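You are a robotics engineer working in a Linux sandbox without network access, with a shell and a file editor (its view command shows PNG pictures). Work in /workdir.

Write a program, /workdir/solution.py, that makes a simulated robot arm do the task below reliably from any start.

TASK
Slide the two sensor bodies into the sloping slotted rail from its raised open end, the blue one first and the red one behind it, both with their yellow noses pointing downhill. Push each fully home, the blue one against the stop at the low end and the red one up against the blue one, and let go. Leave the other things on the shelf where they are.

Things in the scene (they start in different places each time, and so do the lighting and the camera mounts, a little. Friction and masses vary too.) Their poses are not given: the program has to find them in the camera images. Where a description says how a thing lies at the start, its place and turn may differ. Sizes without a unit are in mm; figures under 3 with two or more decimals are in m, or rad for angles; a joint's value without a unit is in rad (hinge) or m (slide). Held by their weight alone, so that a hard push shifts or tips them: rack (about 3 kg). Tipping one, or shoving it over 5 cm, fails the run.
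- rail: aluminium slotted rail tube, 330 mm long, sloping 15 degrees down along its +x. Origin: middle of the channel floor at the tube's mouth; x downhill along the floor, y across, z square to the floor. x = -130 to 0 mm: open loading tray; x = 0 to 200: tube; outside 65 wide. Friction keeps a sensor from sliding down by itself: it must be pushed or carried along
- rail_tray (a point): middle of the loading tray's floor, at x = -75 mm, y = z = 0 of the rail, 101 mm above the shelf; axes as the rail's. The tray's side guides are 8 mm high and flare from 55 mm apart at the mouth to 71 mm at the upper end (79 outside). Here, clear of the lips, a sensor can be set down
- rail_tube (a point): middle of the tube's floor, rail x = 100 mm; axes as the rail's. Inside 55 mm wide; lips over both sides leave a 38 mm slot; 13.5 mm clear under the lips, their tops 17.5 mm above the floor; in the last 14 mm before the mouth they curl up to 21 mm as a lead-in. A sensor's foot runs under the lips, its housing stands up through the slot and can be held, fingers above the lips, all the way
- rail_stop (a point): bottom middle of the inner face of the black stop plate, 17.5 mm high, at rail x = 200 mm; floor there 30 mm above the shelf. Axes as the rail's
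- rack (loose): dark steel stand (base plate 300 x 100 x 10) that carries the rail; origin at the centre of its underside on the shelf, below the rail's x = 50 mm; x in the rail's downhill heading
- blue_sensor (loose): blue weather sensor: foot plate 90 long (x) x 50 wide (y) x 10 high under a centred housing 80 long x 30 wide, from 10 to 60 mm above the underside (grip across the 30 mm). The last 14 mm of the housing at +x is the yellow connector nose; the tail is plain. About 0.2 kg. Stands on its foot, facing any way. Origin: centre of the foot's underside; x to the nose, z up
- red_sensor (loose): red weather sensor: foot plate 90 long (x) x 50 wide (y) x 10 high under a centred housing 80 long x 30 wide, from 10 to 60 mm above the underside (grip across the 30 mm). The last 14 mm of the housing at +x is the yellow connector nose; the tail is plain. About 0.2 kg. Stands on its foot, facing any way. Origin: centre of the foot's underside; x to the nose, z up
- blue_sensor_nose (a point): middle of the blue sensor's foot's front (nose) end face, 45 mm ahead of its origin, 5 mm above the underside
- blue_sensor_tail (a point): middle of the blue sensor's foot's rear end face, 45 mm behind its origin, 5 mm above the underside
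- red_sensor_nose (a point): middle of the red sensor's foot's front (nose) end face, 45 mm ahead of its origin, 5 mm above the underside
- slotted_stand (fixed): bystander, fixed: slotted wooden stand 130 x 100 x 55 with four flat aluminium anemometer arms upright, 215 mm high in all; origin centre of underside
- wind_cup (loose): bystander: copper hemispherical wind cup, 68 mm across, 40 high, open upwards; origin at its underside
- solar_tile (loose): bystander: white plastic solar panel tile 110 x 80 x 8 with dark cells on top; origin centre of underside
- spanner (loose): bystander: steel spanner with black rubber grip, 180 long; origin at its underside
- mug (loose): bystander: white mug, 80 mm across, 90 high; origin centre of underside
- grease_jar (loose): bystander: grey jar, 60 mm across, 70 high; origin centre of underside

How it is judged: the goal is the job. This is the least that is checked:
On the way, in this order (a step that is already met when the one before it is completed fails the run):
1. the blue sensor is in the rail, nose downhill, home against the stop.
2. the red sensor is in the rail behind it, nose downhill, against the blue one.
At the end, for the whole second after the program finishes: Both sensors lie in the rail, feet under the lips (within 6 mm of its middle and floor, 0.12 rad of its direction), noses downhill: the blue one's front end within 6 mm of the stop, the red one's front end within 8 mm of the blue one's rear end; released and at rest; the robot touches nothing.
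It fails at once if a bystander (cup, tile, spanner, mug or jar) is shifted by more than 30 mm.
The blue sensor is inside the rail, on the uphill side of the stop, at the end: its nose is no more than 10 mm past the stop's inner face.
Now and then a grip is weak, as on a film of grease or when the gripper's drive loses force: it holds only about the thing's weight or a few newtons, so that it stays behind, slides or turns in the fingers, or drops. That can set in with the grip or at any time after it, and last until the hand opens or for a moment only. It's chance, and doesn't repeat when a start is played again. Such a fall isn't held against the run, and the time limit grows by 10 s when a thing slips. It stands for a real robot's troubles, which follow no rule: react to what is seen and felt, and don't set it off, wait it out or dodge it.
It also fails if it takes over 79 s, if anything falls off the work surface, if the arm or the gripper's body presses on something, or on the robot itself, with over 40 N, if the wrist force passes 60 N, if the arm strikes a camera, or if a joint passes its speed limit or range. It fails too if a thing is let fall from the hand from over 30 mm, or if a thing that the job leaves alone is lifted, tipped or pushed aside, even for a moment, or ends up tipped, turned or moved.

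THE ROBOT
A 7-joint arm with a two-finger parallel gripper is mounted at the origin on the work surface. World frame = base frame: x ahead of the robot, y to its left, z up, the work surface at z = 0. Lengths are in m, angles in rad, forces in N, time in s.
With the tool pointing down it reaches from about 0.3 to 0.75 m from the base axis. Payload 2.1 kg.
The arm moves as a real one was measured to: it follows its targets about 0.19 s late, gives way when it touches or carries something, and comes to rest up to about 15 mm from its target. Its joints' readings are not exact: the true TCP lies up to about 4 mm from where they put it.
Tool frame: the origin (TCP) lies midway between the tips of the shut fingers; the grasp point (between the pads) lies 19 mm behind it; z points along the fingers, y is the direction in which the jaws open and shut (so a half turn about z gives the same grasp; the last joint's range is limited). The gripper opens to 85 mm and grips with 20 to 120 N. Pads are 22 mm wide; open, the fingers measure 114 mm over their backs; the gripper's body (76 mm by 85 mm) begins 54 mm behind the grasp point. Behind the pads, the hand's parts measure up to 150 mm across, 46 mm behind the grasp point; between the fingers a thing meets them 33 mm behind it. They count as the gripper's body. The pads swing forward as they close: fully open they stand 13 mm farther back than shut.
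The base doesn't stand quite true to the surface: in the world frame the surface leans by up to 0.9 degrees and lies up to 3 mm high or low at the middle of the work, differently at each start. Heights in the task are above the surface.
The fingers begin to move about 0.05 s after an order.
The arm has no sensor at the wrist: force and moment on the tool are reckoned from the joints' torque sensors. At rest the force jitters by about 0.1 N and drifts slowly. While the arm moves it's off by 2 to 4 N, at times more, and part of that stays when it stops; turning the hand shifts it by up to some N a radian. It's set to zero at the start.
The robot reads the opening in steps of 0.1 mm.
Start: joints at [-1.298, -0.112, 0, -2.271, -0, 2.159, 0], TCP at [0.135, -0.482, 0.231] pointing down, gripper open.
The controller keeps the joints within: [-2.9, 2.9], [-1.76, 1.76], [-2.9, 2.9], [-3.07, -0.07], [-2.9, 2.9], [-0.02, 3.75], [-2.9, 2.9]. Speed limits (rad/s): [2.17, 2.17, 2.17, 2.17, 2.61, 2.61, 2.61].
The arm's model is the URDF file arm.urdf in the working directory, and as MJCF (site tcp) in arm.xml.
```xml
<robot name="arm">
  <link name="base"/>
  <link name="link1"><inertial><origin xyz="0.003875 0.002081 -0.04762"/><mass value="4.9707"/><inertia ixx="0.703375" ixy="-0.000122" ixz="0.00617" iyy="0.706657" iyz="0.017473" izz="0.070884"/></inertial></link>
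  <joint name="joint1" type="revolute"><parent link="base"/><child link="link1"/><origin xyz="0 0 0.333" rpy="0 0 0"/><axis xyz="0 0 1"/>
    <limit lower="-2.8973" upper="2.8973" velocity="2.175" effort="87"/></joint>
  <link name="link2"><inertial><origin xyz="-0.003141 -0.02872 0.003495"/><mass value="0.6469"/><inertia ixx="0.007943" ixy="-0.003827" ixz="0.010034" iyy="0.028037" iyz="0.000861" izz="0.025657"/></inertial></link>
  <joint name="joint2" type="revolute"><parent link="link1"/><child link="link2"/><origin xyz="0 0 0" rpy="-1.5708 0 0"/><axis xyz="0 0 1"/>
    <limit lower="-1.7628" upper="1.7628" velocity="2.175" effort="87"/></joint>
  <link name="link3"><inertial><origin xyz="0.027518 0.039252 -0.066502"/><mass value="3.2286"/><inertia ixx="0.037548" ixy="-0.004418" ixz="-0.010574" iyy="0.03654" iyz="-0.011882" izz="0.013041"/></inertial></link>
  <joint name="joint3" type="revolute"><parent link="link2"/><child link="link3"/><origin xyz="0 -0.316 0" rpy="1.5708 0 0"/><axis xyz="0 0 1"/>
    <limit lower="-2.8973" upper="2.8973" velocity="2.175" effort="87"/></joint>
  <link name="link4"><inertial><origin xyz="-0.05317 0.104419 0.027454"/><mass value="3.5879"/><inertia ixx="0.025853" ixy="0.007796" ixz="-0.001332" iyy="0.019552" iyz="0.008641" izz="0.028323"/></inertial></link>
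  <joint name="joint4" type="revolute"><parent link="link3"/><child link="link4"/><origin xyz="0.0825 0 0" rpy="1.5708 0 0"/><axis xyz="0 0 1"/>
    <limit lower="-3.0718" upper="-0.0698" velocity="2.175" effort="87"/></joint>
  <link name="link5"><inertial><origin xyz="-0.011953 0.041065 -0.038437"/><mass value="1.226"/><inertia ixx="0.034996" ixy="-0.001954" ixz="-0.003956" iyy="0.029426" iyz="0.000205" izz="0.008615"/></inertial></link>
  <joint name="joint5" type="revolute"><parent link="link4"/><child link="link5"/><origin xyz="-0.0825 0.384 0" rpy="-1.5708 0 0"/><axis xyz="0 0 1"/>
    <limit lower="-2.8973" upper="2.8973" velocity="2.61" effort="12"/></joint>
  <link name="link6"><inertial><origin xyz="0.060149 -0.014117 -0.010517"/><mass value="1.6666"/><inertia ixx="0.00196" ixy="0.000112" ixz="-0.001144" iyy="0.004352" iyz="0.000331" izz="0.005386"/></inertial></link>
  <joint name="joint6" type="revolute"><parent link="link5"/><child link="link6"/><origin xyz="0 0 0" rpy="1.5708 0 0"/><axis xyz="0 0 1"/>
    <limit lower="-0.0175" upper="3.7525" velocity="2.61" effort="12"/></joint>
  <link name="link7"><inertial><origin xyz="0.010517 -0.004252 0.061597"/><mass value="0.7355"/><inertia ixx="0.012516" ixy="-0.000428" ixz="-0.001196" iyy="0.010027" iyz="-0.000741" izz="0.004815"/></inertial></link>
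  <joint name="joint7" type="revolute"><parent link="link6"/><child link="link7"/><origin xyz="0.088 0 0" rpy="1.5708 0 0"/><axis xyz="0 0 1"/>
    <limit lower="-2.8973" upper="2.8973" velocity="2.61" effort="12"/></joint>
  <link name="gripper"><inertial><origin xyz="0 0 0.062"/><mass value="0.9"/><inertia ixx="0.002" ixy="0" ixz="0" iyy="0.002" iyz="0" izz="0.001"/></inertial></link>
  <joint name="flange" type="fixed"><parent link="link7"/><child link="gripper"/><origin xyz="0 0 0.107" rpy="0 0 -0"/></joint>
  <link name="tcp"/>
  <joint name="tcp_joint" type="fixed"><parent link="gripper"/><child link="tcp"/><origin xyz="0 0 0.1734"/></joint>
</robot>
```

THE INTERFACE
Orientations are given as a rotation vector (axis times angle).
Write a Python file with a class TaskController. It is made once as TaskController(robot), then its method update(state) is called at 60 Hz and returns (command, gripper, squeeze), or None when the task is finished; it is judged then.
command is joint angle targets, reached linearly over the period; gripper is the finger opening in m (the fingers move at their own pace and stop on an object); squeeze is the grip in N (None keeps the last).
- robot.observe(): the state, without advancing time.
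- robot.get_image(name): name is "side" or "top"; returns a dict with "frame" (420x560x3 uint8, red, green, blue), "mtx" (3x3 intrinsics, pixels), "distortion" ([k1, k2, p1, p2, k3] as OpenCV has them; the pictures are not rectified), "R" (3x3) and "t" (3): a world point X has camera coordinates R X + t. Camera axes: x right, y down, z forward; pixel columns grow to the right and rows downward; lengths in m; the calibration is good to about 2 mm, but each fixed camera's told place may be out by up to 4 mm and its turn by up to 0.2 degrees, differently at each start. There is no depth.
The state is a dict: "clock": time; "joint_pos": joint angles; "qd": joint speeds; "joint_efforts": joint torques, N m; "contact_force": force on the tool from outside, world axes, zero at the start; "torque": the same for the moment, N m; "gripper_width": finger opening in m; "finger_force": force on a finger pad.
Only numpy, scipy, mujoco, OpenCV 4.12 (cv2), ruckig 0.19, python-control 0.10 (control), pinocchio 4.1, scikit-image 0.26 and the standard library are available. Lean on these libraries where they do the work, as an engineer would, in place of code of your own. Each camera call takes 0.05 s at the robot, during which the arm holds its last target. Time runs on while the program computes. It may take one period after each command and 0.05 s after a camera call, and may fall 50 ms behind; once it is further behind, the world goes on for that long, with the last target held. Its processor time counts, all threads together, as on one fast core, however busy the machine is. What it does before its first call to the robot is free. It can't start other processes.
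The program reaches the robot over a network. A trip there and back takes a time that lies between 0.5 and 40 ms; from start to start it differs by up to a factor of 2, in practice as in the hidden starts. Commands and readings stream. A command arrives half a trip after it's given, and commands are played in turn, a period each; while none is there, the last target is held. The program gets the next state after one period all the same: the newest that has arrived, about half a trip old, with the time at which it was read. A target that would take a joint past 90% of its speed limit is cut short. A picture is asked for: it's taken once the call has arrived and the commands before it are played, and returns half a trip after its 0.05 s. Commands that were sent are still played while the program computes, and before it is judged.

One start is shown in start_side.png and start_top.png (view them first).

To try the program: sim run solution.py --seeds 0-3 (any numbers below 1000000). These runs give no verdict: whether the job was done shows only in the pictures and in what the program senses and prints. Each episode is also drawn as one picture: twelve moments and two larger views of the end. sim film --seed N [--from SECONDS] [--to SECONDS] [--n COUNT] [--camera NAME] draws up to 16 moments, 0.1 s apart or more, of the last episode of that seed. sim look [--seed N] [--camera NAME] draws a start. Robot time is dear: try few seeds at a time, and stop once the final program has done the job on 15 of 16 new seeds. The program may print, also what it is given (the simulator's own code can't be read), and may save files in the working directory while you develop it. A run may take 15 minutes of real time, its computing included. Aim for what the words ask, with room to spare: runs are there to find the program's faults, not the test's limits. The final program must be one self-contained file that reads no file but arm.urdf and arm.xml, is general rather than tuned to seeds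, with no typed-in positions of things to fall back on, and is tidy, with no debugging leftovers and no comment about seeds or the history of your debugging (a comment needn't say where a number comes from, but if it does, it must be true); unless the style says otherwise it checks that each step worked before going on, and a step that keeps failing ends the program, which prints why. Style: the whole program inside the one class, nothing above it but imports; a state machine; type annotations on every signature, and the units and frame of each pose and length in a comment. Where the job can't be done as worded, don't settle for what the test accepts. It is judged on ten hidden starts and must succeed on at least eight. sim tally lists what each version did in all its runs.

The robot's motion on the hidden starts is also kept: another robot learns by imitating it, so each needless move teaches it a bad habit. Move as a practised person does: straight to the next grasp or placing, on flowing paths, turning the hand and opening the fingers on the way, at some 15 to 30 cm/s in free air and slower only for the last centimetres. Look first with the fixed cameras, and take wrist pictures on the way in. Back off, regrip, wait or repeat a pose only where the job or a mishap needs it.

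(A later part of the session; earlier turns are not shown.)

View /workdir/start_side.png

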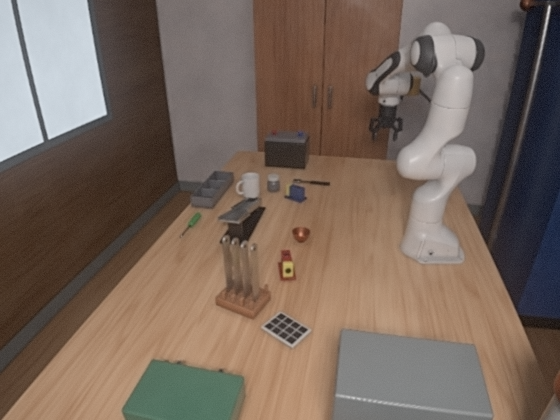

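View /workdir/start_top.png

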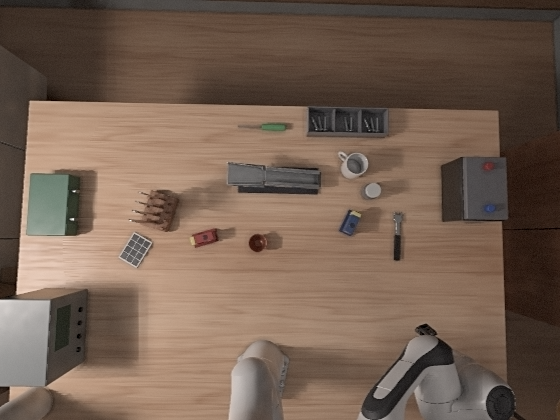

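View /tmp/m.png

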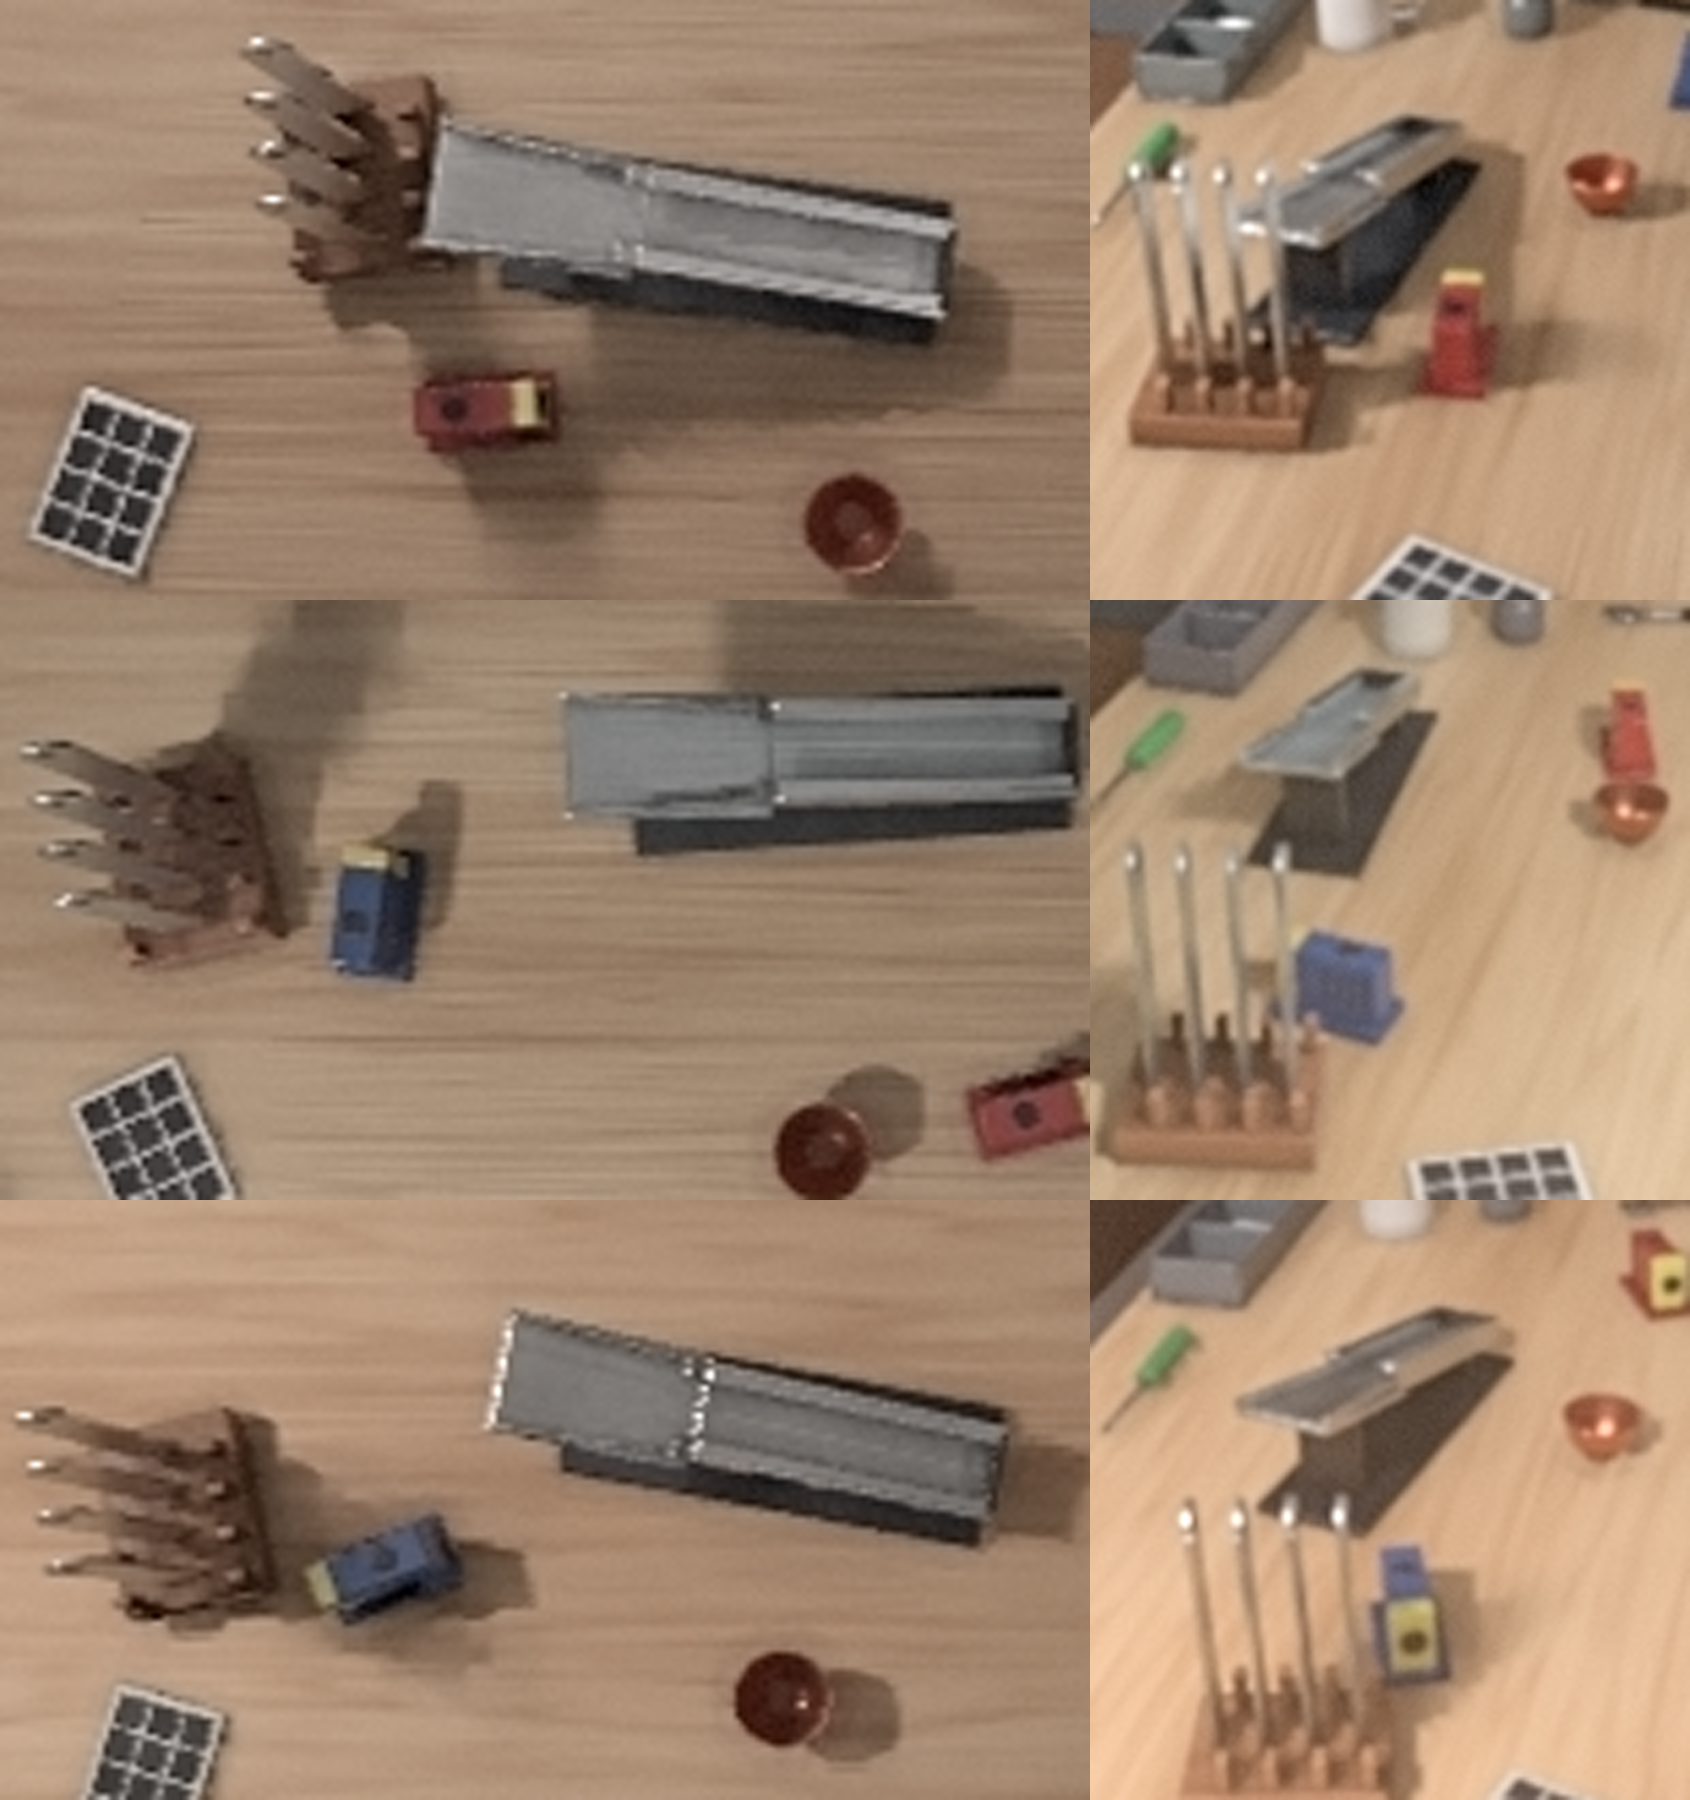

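```bash
cd /workdir; cat > dev/common.py <<'E'
import pickle,numpy as np,cv2
np.set_printoptions(precision=4,suppress=True,linewidth=170)
def ld(i): return pickle.load(open(f'/workdir/data/s{i}.pkl','rb'))
def grid(ims,n,path='/tmp/m.png'):
    ims=list(ims)
    while len(ims)%n: ims.append(np.zeros_like(ims[0]))
    cv2.imwrite(path,np.vstack([np.hstack(ims[i:i+n]) for i in range(0,len(ims),n)])[...,::-1])
E
cd dev; python3 - <<'E'
from common import *
import matplotlib
E
python3 - <<'E'
from common import *
out=[]
for i in (0,6,8,12,15,22):
    d=ld(i)
    for n,(a,b,c,e) in (('top',(130,290,110,410)),('side',(175,335,170,360))):
        f=d[n]['frame'][a:b,c:e].astype(np.float32)+4
        L=np.log(f); u=L[...,0]-L[...,1]; v=L[...,1]-L[...,2]
        print(i,n,np.median(u),np.median(v),np.median(f,axis=(0,1)))
        u-=np.median(u); v-=np.median(v)
        im=np.hstack([f-4]+[np.repeat(np.clip(128+x*400,0,255)[...,None],3,2) for x in (u,v)]).astype(np.uint8)
        if n=='top': row=im
        else: out.append(cv2.resize(np.hstack([row,im]),None,fx=1.35,fy=1.35))
grid(out,1)
E
```

View /tmp/m.png

```text
0 top 0.19506025 0.16705418 [153. 126. 107.]
0 side 0.20067072 0.20002127 [198. 161. 132.]
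6 top 0.18672705 0.18361282 [160. 133. 110.]
6 side 0.18703842 0.21357441 [162. 134. 110.]
8 top 0.1910553 0.18081856 [158. 131. 110.]
8 side 0.19319153 0.22884178 [148. 122.  97.]
12 top 0.17969322 0.17645645 [150. 126. 106.]
12 side 0.17836905 0.20763922 [189. 158. 129.]
15 top 0.15840578 0.18094301 [150. 128. 107.]
15 side 0.16395473 0.21724367 [179. 151. 121.]
22 top 0.15415049 0.17535305 [155. 133. 111.]
22 side 0.15492249 0.21302032 [193. 164. 132.]
```

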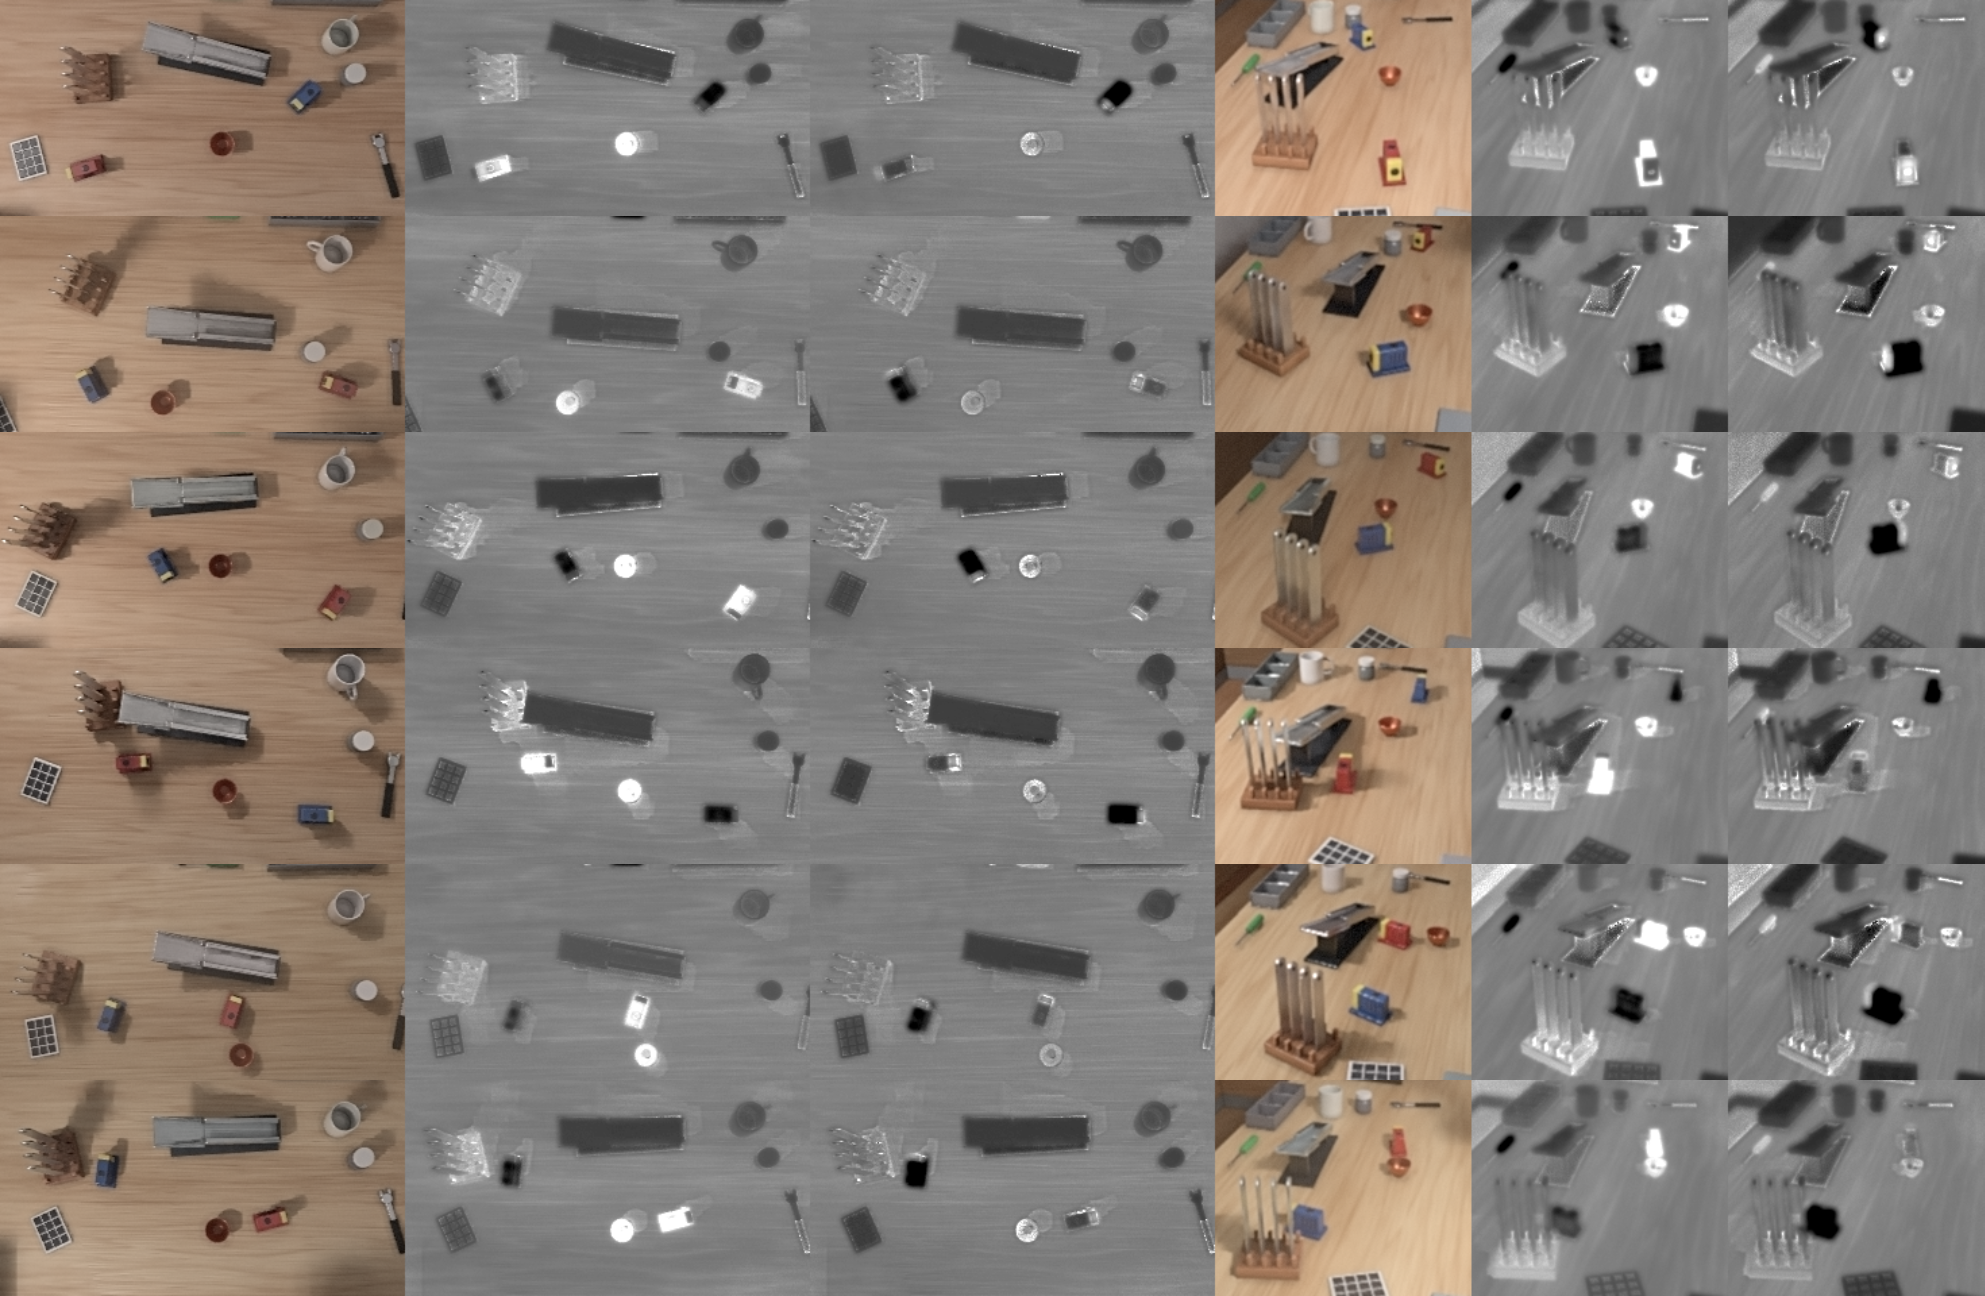

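```bash
cd /workdir; cat > dev/ident.py <<'E'
import numpy as np, pickle, mujoco, time
from scipy.spatial.transform import Rotation as Ro
class TaskController:
    def __init__(self, robot):
        self.m=mujoco.MjModel.from_xml_path('arm.xml'); self.d=mujoco.MjData(self.m)
        self.r=robot; self.log=[]; self.g=None
    def fk(self,q):
        d=self.d; d.qpos[:]=q; mujoco.mj_kinematics(self.m,d); mujoco.mj_comPos(self.m,d)
        J=np.zeros((6,7)); mujoco.mj_jacSite(self.m,d,J[:3],J[3:],0)
        return d.site_xpos[0].copy(), d.site_xmat[0].reshape(3,3).copy(), J
    def run(self,s):
        q=s['joint_pos'].copy(); p,R,_=self.fk(q)
        def D(yaw,tilt=0): return (Ro.from_euler('z',yaw)*Ro.from_euler('y',tilt)*Ro.from_euler('x',np.pi)).as_matrix()
        u=np.array([0,-np.cos(.262),-np.sin(.262)])
        T=np.array([.6,.1,.3])
        W=[((.42,-.25,.25),D(0),2,.085),((.42,-.25,.15),D(0),1.2,.055),(None,None,.8,.055),((.42,-.25,.3),D(0),1,.03),(T+[0,0,.05],D(-1.57,.262),2.2,.03),(T,D(-1.57,.262),1.2,.03),(None,None,.8,.03),(T+u*.23,D(-1.57,.262),3,.03),(None,None,.8,0),(T+u*.23+[.01,0,0],D(-1.57,.262),2,0),(T+u*.23-[.01,0,0],D(-1.57,.262),2,0.085),((.42,.2,.3),D(1.0),2.2,.085),(None,None,1,.085)]
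        for p1,R1,t,g in W:
            if p1 is None: p1,R1=p,R
            p1=np.array(p1); rv=Ro.from_matrix(R1@R.T).as_rotvec(); n=int(t*60)
            for k in range(1,n+1):
                x=k/n; x=x**3*(10-15*x+6*x*x)
                pt=p+(p1-p)*x; Rt=Ro.from_rotvec(rv*x).as_matrix()@R
                for _ in range(2):
                    a,b,J=self.fk(q); e=np.r_[pt-a,Ro.from_matrix(Rt@b.T).as_rotvec()]
                    Jp=np.linalg.pinv(J); z=np.zeros(7); z[2]=-.05*q[2]
                    q=q+Jp@e+z-Jp@J@z
                s=yield q.copy(),g,60
                self.log.append((q.copy(),g,s))
            p,R=p1,R1
    def update(self,s):
        try:
            if self.g is None: self.g=self.run(s); return next(self.g)
            return self.g.send(s)
        except StopIteration:
            pickle.dump(self.log,open(f'data/id_{int(time.time())}.pkl','wb')); return None
E
sim run dev/ident.py --seeds 0-1; ls data/id*
```

```text
seed 0: ran (21.52 s)
  peaks (forces smoothed over 0.04 s; joint_speed as a share of its limit): {'wrist_N': 1.63, 'joint_speed': 0.67}
seed 1: ran (21.51 s)
  peaks (forces smoothed over 0.04 s; joint_speed as a share of its limit): {'wrist_N': 1.68, 'joint_speed': 0.67}
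seed 0 drawn, picture: /workdir/pics/film_26_0.png
seed 1 drawn, picture: /workdir/pics/film_26_1.png
2 run
data/id_1799218001.pkl
```

```bash
cd /workdir/dev; cat >> common.py <<'E'
import mujoco
from scipy.spatial.transform import Rotation as Ro
_m=mujoco.MjModel.from_xml_path('/workdir/arm.xml'); _d=mujoco.MjData(_m)
def fk(q):
    _d.qpos[:]=q; mujoco.mj_kinematics(_m,_d); mujoco.mj_comPos(_m,_d)
    J=np.zeros((6,7)); mujoco.mj_jacSite(_m,_d,J[:3],J[3:],0)
    return _d.site_xpos[0].copy(), _d.site_xmat[0].reshape(3,3).copy(), J
E
python3 - <<'E'
from common import *
import glob, matplotlib; matplotlib.use('Agg'); import matplotlib.pyplot as plt
L=pickle.load(open(glob.glob('../data/id_*')[0],'rb'))
qc=np.array([l[0] for l in L]); q=np.array([l[2]['joint_pos'] for l in L]); t=np.array([l[2]['clock'] for l in L]); qd=np.array([l[2]['qd'] for l in L])
F=np.array([l[2]['contact_force'] for l in L]);M=np.array([l[2]['torque'] for l in L])
fig,ax=plt.subplots(7,2,figsize=(19,15))
for j in range(7):
    ax[j,0].plot(t[11:],qc[:-11,j]-q[11:,j]); ax[j,0].plot(t,qd[:,j]*.03); ax[j,0].grid()
pc=np.array([fk(x)[0] for x in qc]);p=np.array([fk(x)[0] for x in q])
ax[0,1].plot(t,p);ax[1,1].plot(t[11:],1e3*(pc[:-11]-p[11:]));ax[2,1].plot(t,F);ax[3,1].plot(t,M)
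ax[4,1].plot(t[11:],[Ro.from_matrix(fk(a)[1]@fk(b)[1].T).as_rotvec(degrees=True) for a,b in zip(qc[:-11],q[11:])])
ax[5,1].plot(t,[[l[1],l[2]['gripper_width']] for l in L]);ax[6,1].plot(t,[l[2]['finger_force'] for l in L])
for a in ax[:,1]:a.grid()
plt.tight_layout();plt.savefig('/tmp/m.png',dpi=95)
print(np.unique(np.round(np.diff(t),4),return_counts=True))
E
```

View /tmp/m.png

View /workdir/pics/film_26_0.png

```text
(array([0.0166, 0.0167]), array([403, 808]))
```

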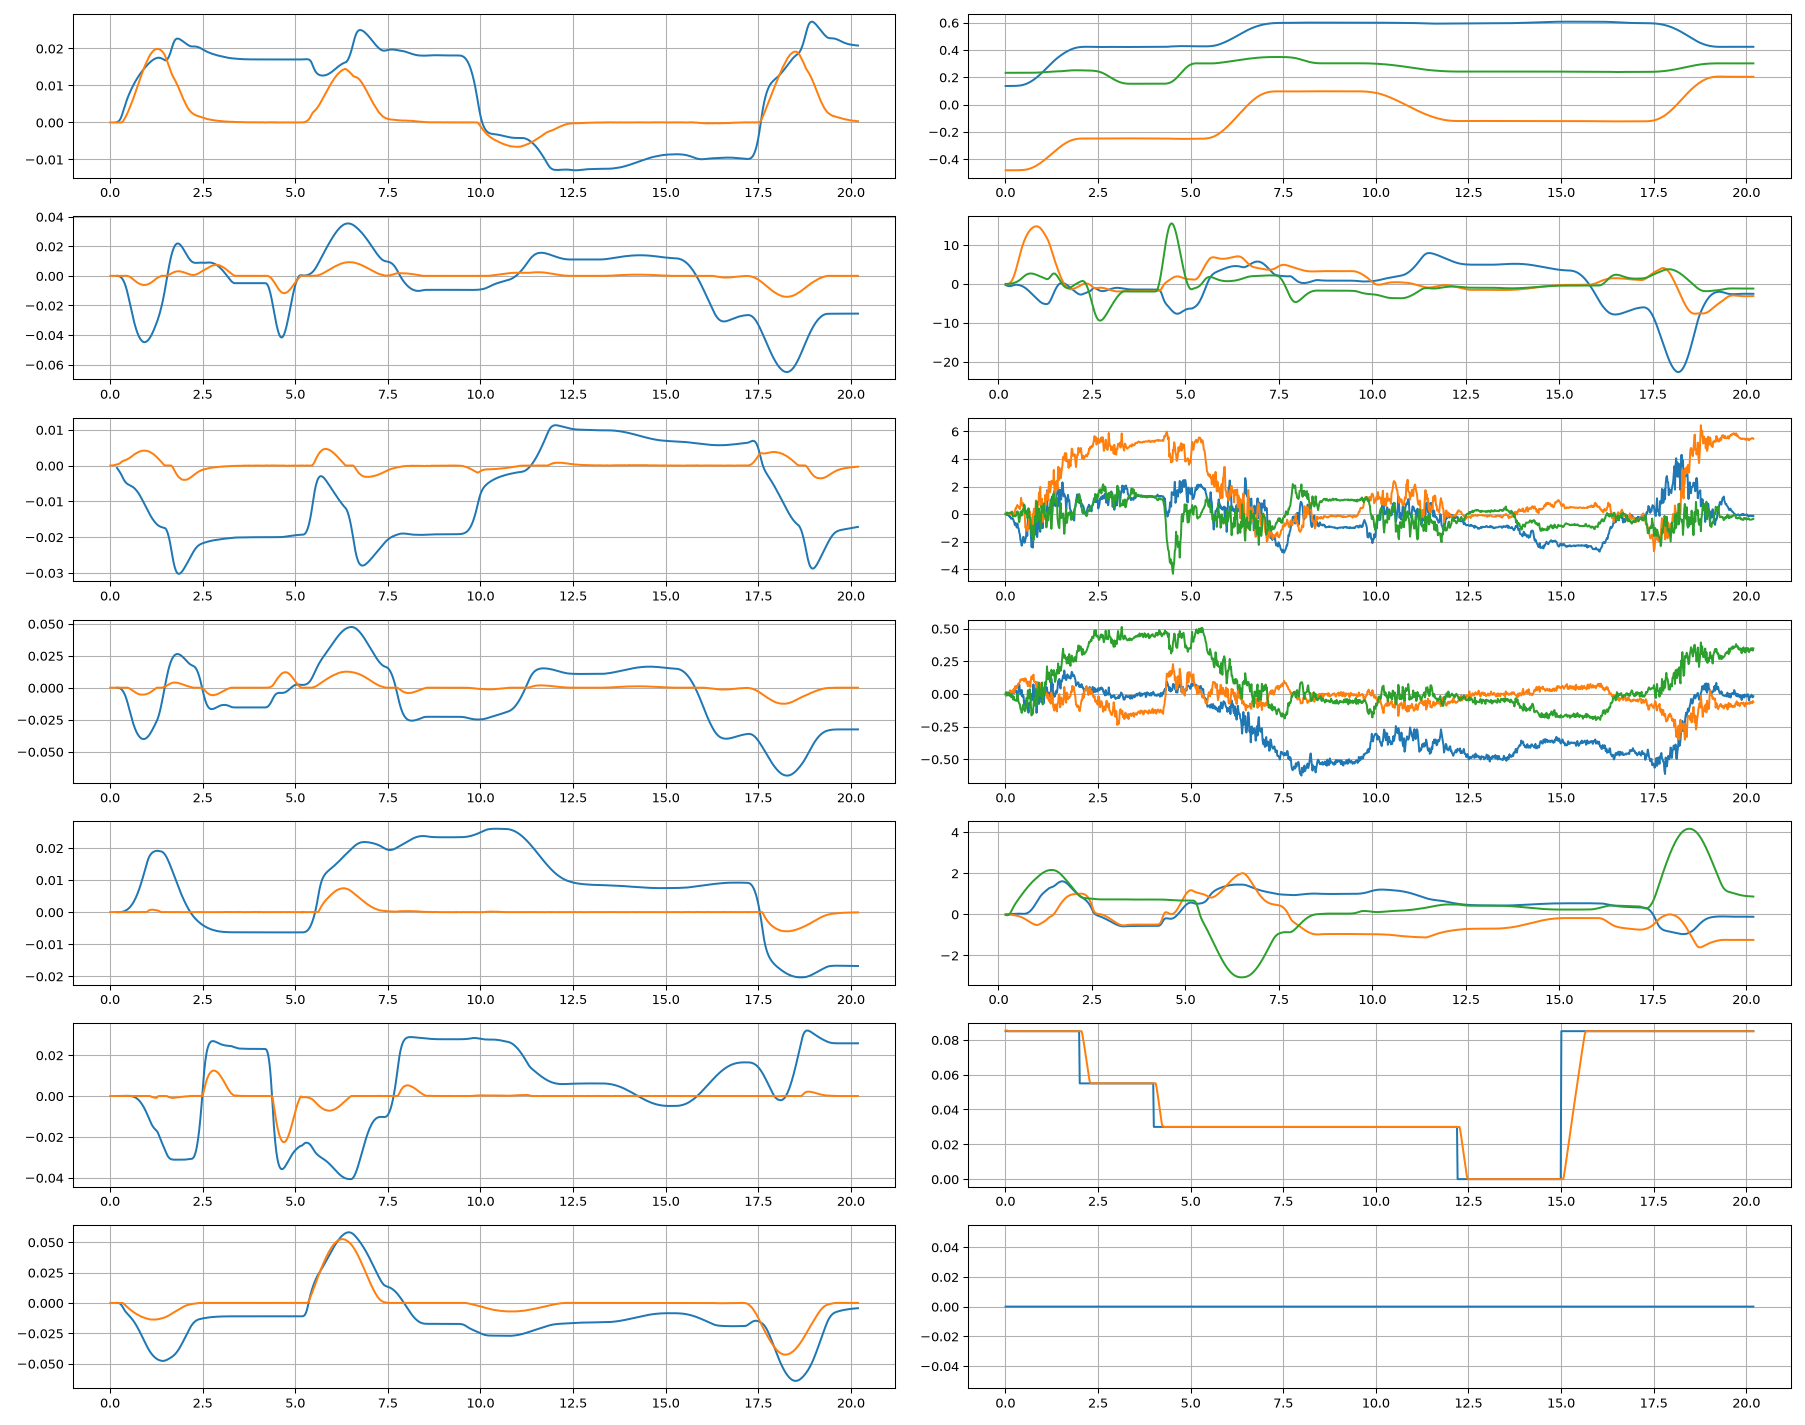

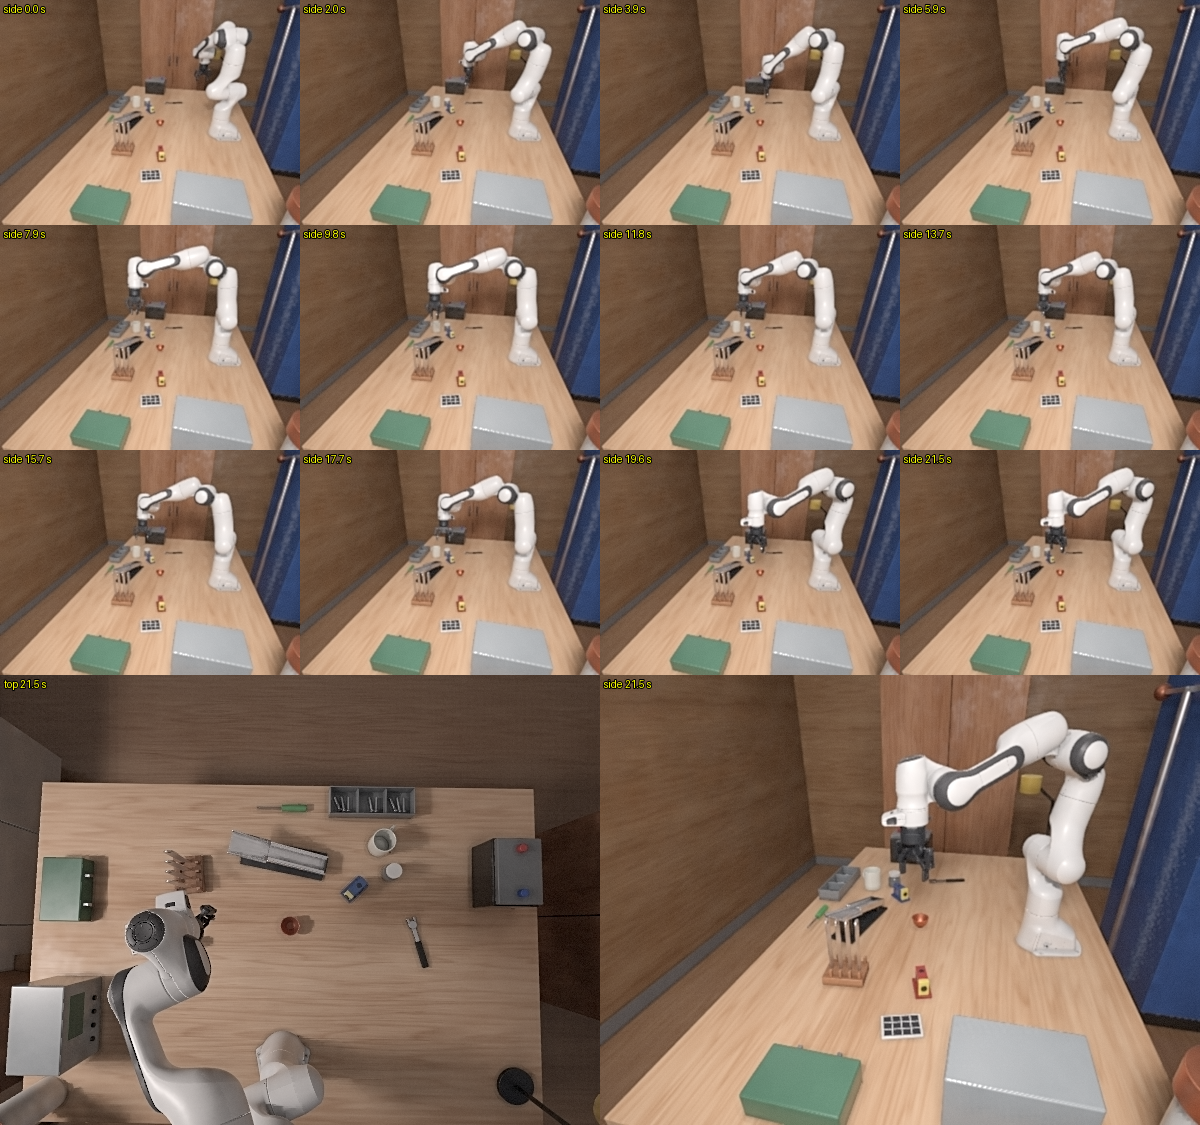

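```bash
cd /workdir/dev; cat > idfit.py <<'E'
from common import *
import glob, matplotlib; matplotlib.use('Agg'); import matplotlib.pyplot as plt
from scipy.signal import savgol_filter as sg
import common
L=pickle.load(open(glob.glob('../data/id_*')[0],'rb'))
qc=np.array([l[0] for l in L]); q=np.array([l[2]['joint_pos'] for l in L]); t=np.array([l[2]['clock'] for l in L]); qd=np.array([l[2]['qd'] for l in L]); tau=np.array([l[2]['joint_efforts'] for l in L])
qdd=sg(qd,9,2,deriv=1,delta=1/60,axis=0)
m,d=common._m,common._d
G=[];ID=[];Js=[]
for a,b,c in zip(q,qd,qdd):
    d.qpos[:]=a;d.qvel[:]=0;mujoco.mj_forward(m,d);G.append(d.qfrc_bias.copy())
    d.qvel[:]=b;mujoco.mj_forward(m,d);r=np.zeros(7);mujoco.mj_mulM(m,d,r,c);ID.append(r+d.qfrc_bias-G[-1]); Js.append(fk(a)[2])
G=np.array(G);ID=np.array(ID);Js=np.array(Js)
def shift(x,k): return np.array([np.interp(np.arange(len(x))-k,np.arange(len(x)),x[:,j]) for j in range(7)]).T
best=None
for off in (0,-.1,-.1734,-.2804):
  J2=Js.copy()
  for i in range(len(q)):
    r=fk(q[i])[1][:,2]*off; J2[i,:3]=Js[i,:3]+np.cross(Js[i,3:].T,r).T
  for k in (0,1,2,3,4,5):
    e=shift(qc,k)-q
    # friction-model regression: ID = K e - D qd - Fc sgn(qd) on moving joints, Kq[0] fixed by inertia
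    cols=[]
    for x in (e,-qd):
        for j in range(7): c=np.zeros_like(e);c[:,j]=x[:,j];cols.append(c)
        for s in (slice(0,3),slice(3,6)): cols.append(np.einsum('nij,nik,nk->nj',J2[:,s],J2[:,s],x))
    for j in range(7): c=np.zeros_like(e);c[:,j]=1;cols.append(c)
    A=np.array([c.ravel() for c in cols]).T
    y=(tau-G).ravel()
    x=np.linalg.lstsq(A,y,rcond=None)[0]; r=np.std(A@x-y); print(off,k,round(r,4),x[:18].round(1))
fig,ax=plt.subplots(7,1,figsize=(19,15))
for j in range(7): ax[j].plot(t,(tau-G)[:,j]);ax[j].plot(t,ID[:,j]);ax[j].plot(t,np.tanh(qd[:,j]/.01)*.3);ax[j].grid()
plt.tight_layout();plt.savefig('/tmp/m.png',dpi=85)
E
python3 idfit.py
```

View /tmp/m.png

```text
0 0 0.6386 [ -8.5  35.2 105.3  21.1  44.8  19.4   6.6 228.4   6.4   1.1   6.9  22.6   6.2  10.9   2.6   1.4  26.4   1.1]
0 1 0.6232 [ -9.   38.6 107.8  20.9  46.1  21.6  10.9 266.5   4.4   1.1   7.5  21.7   6.3  10.8   2.9   2.2  29.8   0.6]
0 2 0.6081 [ -9.5  42.6 110.2  20.3  47.6  24.3  15.8 307.6   1.6   1.1   8.1  20.5   6.2  10.7   3.1   3.   32.6  -0. ]
0 3 0.5941 [-10.1  47.4 112.4  19.1  49.6  27.5  20.4 349.2  -2.1   1.1   8.8  19.    6.1  10.6   3.4   3.6  34.3  -0.8]
0 4 0.5823 [-11.   52.9 114.2  17.5  52.   31.1  23.6 388.2  -6.7   1.1   9.4  17.2   5.9  10.4   3.6   3.8  34.4  -1.5]
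0 5 0.5742 [-12.2  58.5 115.6  15.7  54.6  34.7  24.8 420.8 -11.5   1.    9.9  15.2   5.6  10.    3.6   3.6  32.6  -2.1]
-0.1 0 0.6327 [-15.2  28.3 109.   24.5  44.1  20.1   4.4 248.7   8.8  -0.    6.4  25.1   6.8   8.7   2.6   0.7  28.2   1.9]
-0.1 1 0.6161 [-16.5  29.7 111.2  24.5  45.3  22.4   8.2 296.9   7.8  -0.1   6.7  24.2   6.8   8.5   2.9   1.4  33.2   1.5]
-0.1 2 0.599 [-17.6  31.6 113.2  23.9  46.6  25.1  12.5 352.4   6.4  -0.2   7.1  23.    6.8   8.3   3.1   2.2  37.9   1.1]
-0.1 3 0.5821 [-18.8  34.1 115.   22.8  48.   28.   16.8 414.1   4.4  -0.2   7.6  21.5   6.6   8.1   3.3   2.8  41.8   0.6]
-0.1 4 0.5667 [-20.   37.2 116.6  21.   49.6  31.2  19.8 479.2   1.8  -0.2   8.2  19.6   6.4   7.8   3.4   3.   44.4   0.1]
-0.1 5 0.5548 [-21.4  40.9 118.   18.8  51.3  34.5  20.7 543.3  -1.   -0.3   8.8  17.5   6.1   7.5   3.4   2.9  44.7  -0.4]
-0.1734 0 0.65 [-17.5  24.5 111.9  29.4  41.4  18.7   3.3 233.5   9.9  -0.3   6.4  25.8   7.7   6.7   2.3   0.2  24.3   2.3]
-0.1734 1 0.6376 [-19.5  24.7 113.9  30.1  42.8  20.9   6.9 280.8   9.2  -0.5   6.4  24.8   7.7   6.4   2.5   1.   29.5   2. ]
-0.1734 2 0.6249 [-21.5  24.9 115.7  30.1  44.2  23.3  11.2 336.3   8.1  -0.7   6.6  23.5   7.6   6.2   2.7   1.7  34.5   1.6]
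-0.1734 3 0.6126 [-23.5  25.4 117.4  29.6  45.8  26.1  15.5 399.8   6.5  -0.9   6.8  21.9   7.5   5.9   2.8   2.3  39.1   1.2]
-0.1734 4 0.6014 [-25.6  26.2 119.   28.5  47.7  29.1  18.5 469.7   4.4  -1.    7.2  20.    7.2   5.6   2.9   2.6  42.6   0.7]
-0.1734 5 0.5926 [-27.9  27.4 120.3  26.8  49.6  32.2  19.5 542.4   1.9  -1.1   7.6  17.9   6.8   5.3   2.9   2.4  44.2   0.2]
-0.2804 0 0.6964 [-15.2  23.7 114.   37.3  34.8  14.7   2.6 173.6  10.5   0.2   6.9  24.4   8.8   3.9   1.5  -0.2  13.    2.7]
-0.2804 1 0.6933 [-17.9  23.2 116.   39.   36.3  16.4   6.5 207.5   9.4  -0.2   6.8  23.2   8.9   3.7   1.6   0.6  16.8   2.3]
-0.2804 2 0.6915 [-20.6  22.7 117.8  40.2  38.4  18.4  11.3 245.6   7.5  -0.5   6.7  21.6   8.8   3.5   1.7   1.4  20.4   1.8]
-0.2804 3 0.6909 [-23.4  22.4 119.4  40.8  41.   20.8  16.1 286.5   4.7  -0.8   6.7  19.8   8.6   3.4   1.9   2.1  23.4   1.2]
-0.2804 4 0.6918 [-26.2  22.5 120.7  40.7  44.4  23.8  19.8 327.5   0.9  -1.1   6.8  17.7   8.2   3.2   2.    2.4  25.2   0.5]
-0.2804 5 0.6941 [-28.8  23.2 121.7  40.1  48.3  27.2  21.5 364.7  -3.7  -1.2   6.8  15.4   7.6   3.    2.1   2.3  25.4  -0.2]
```

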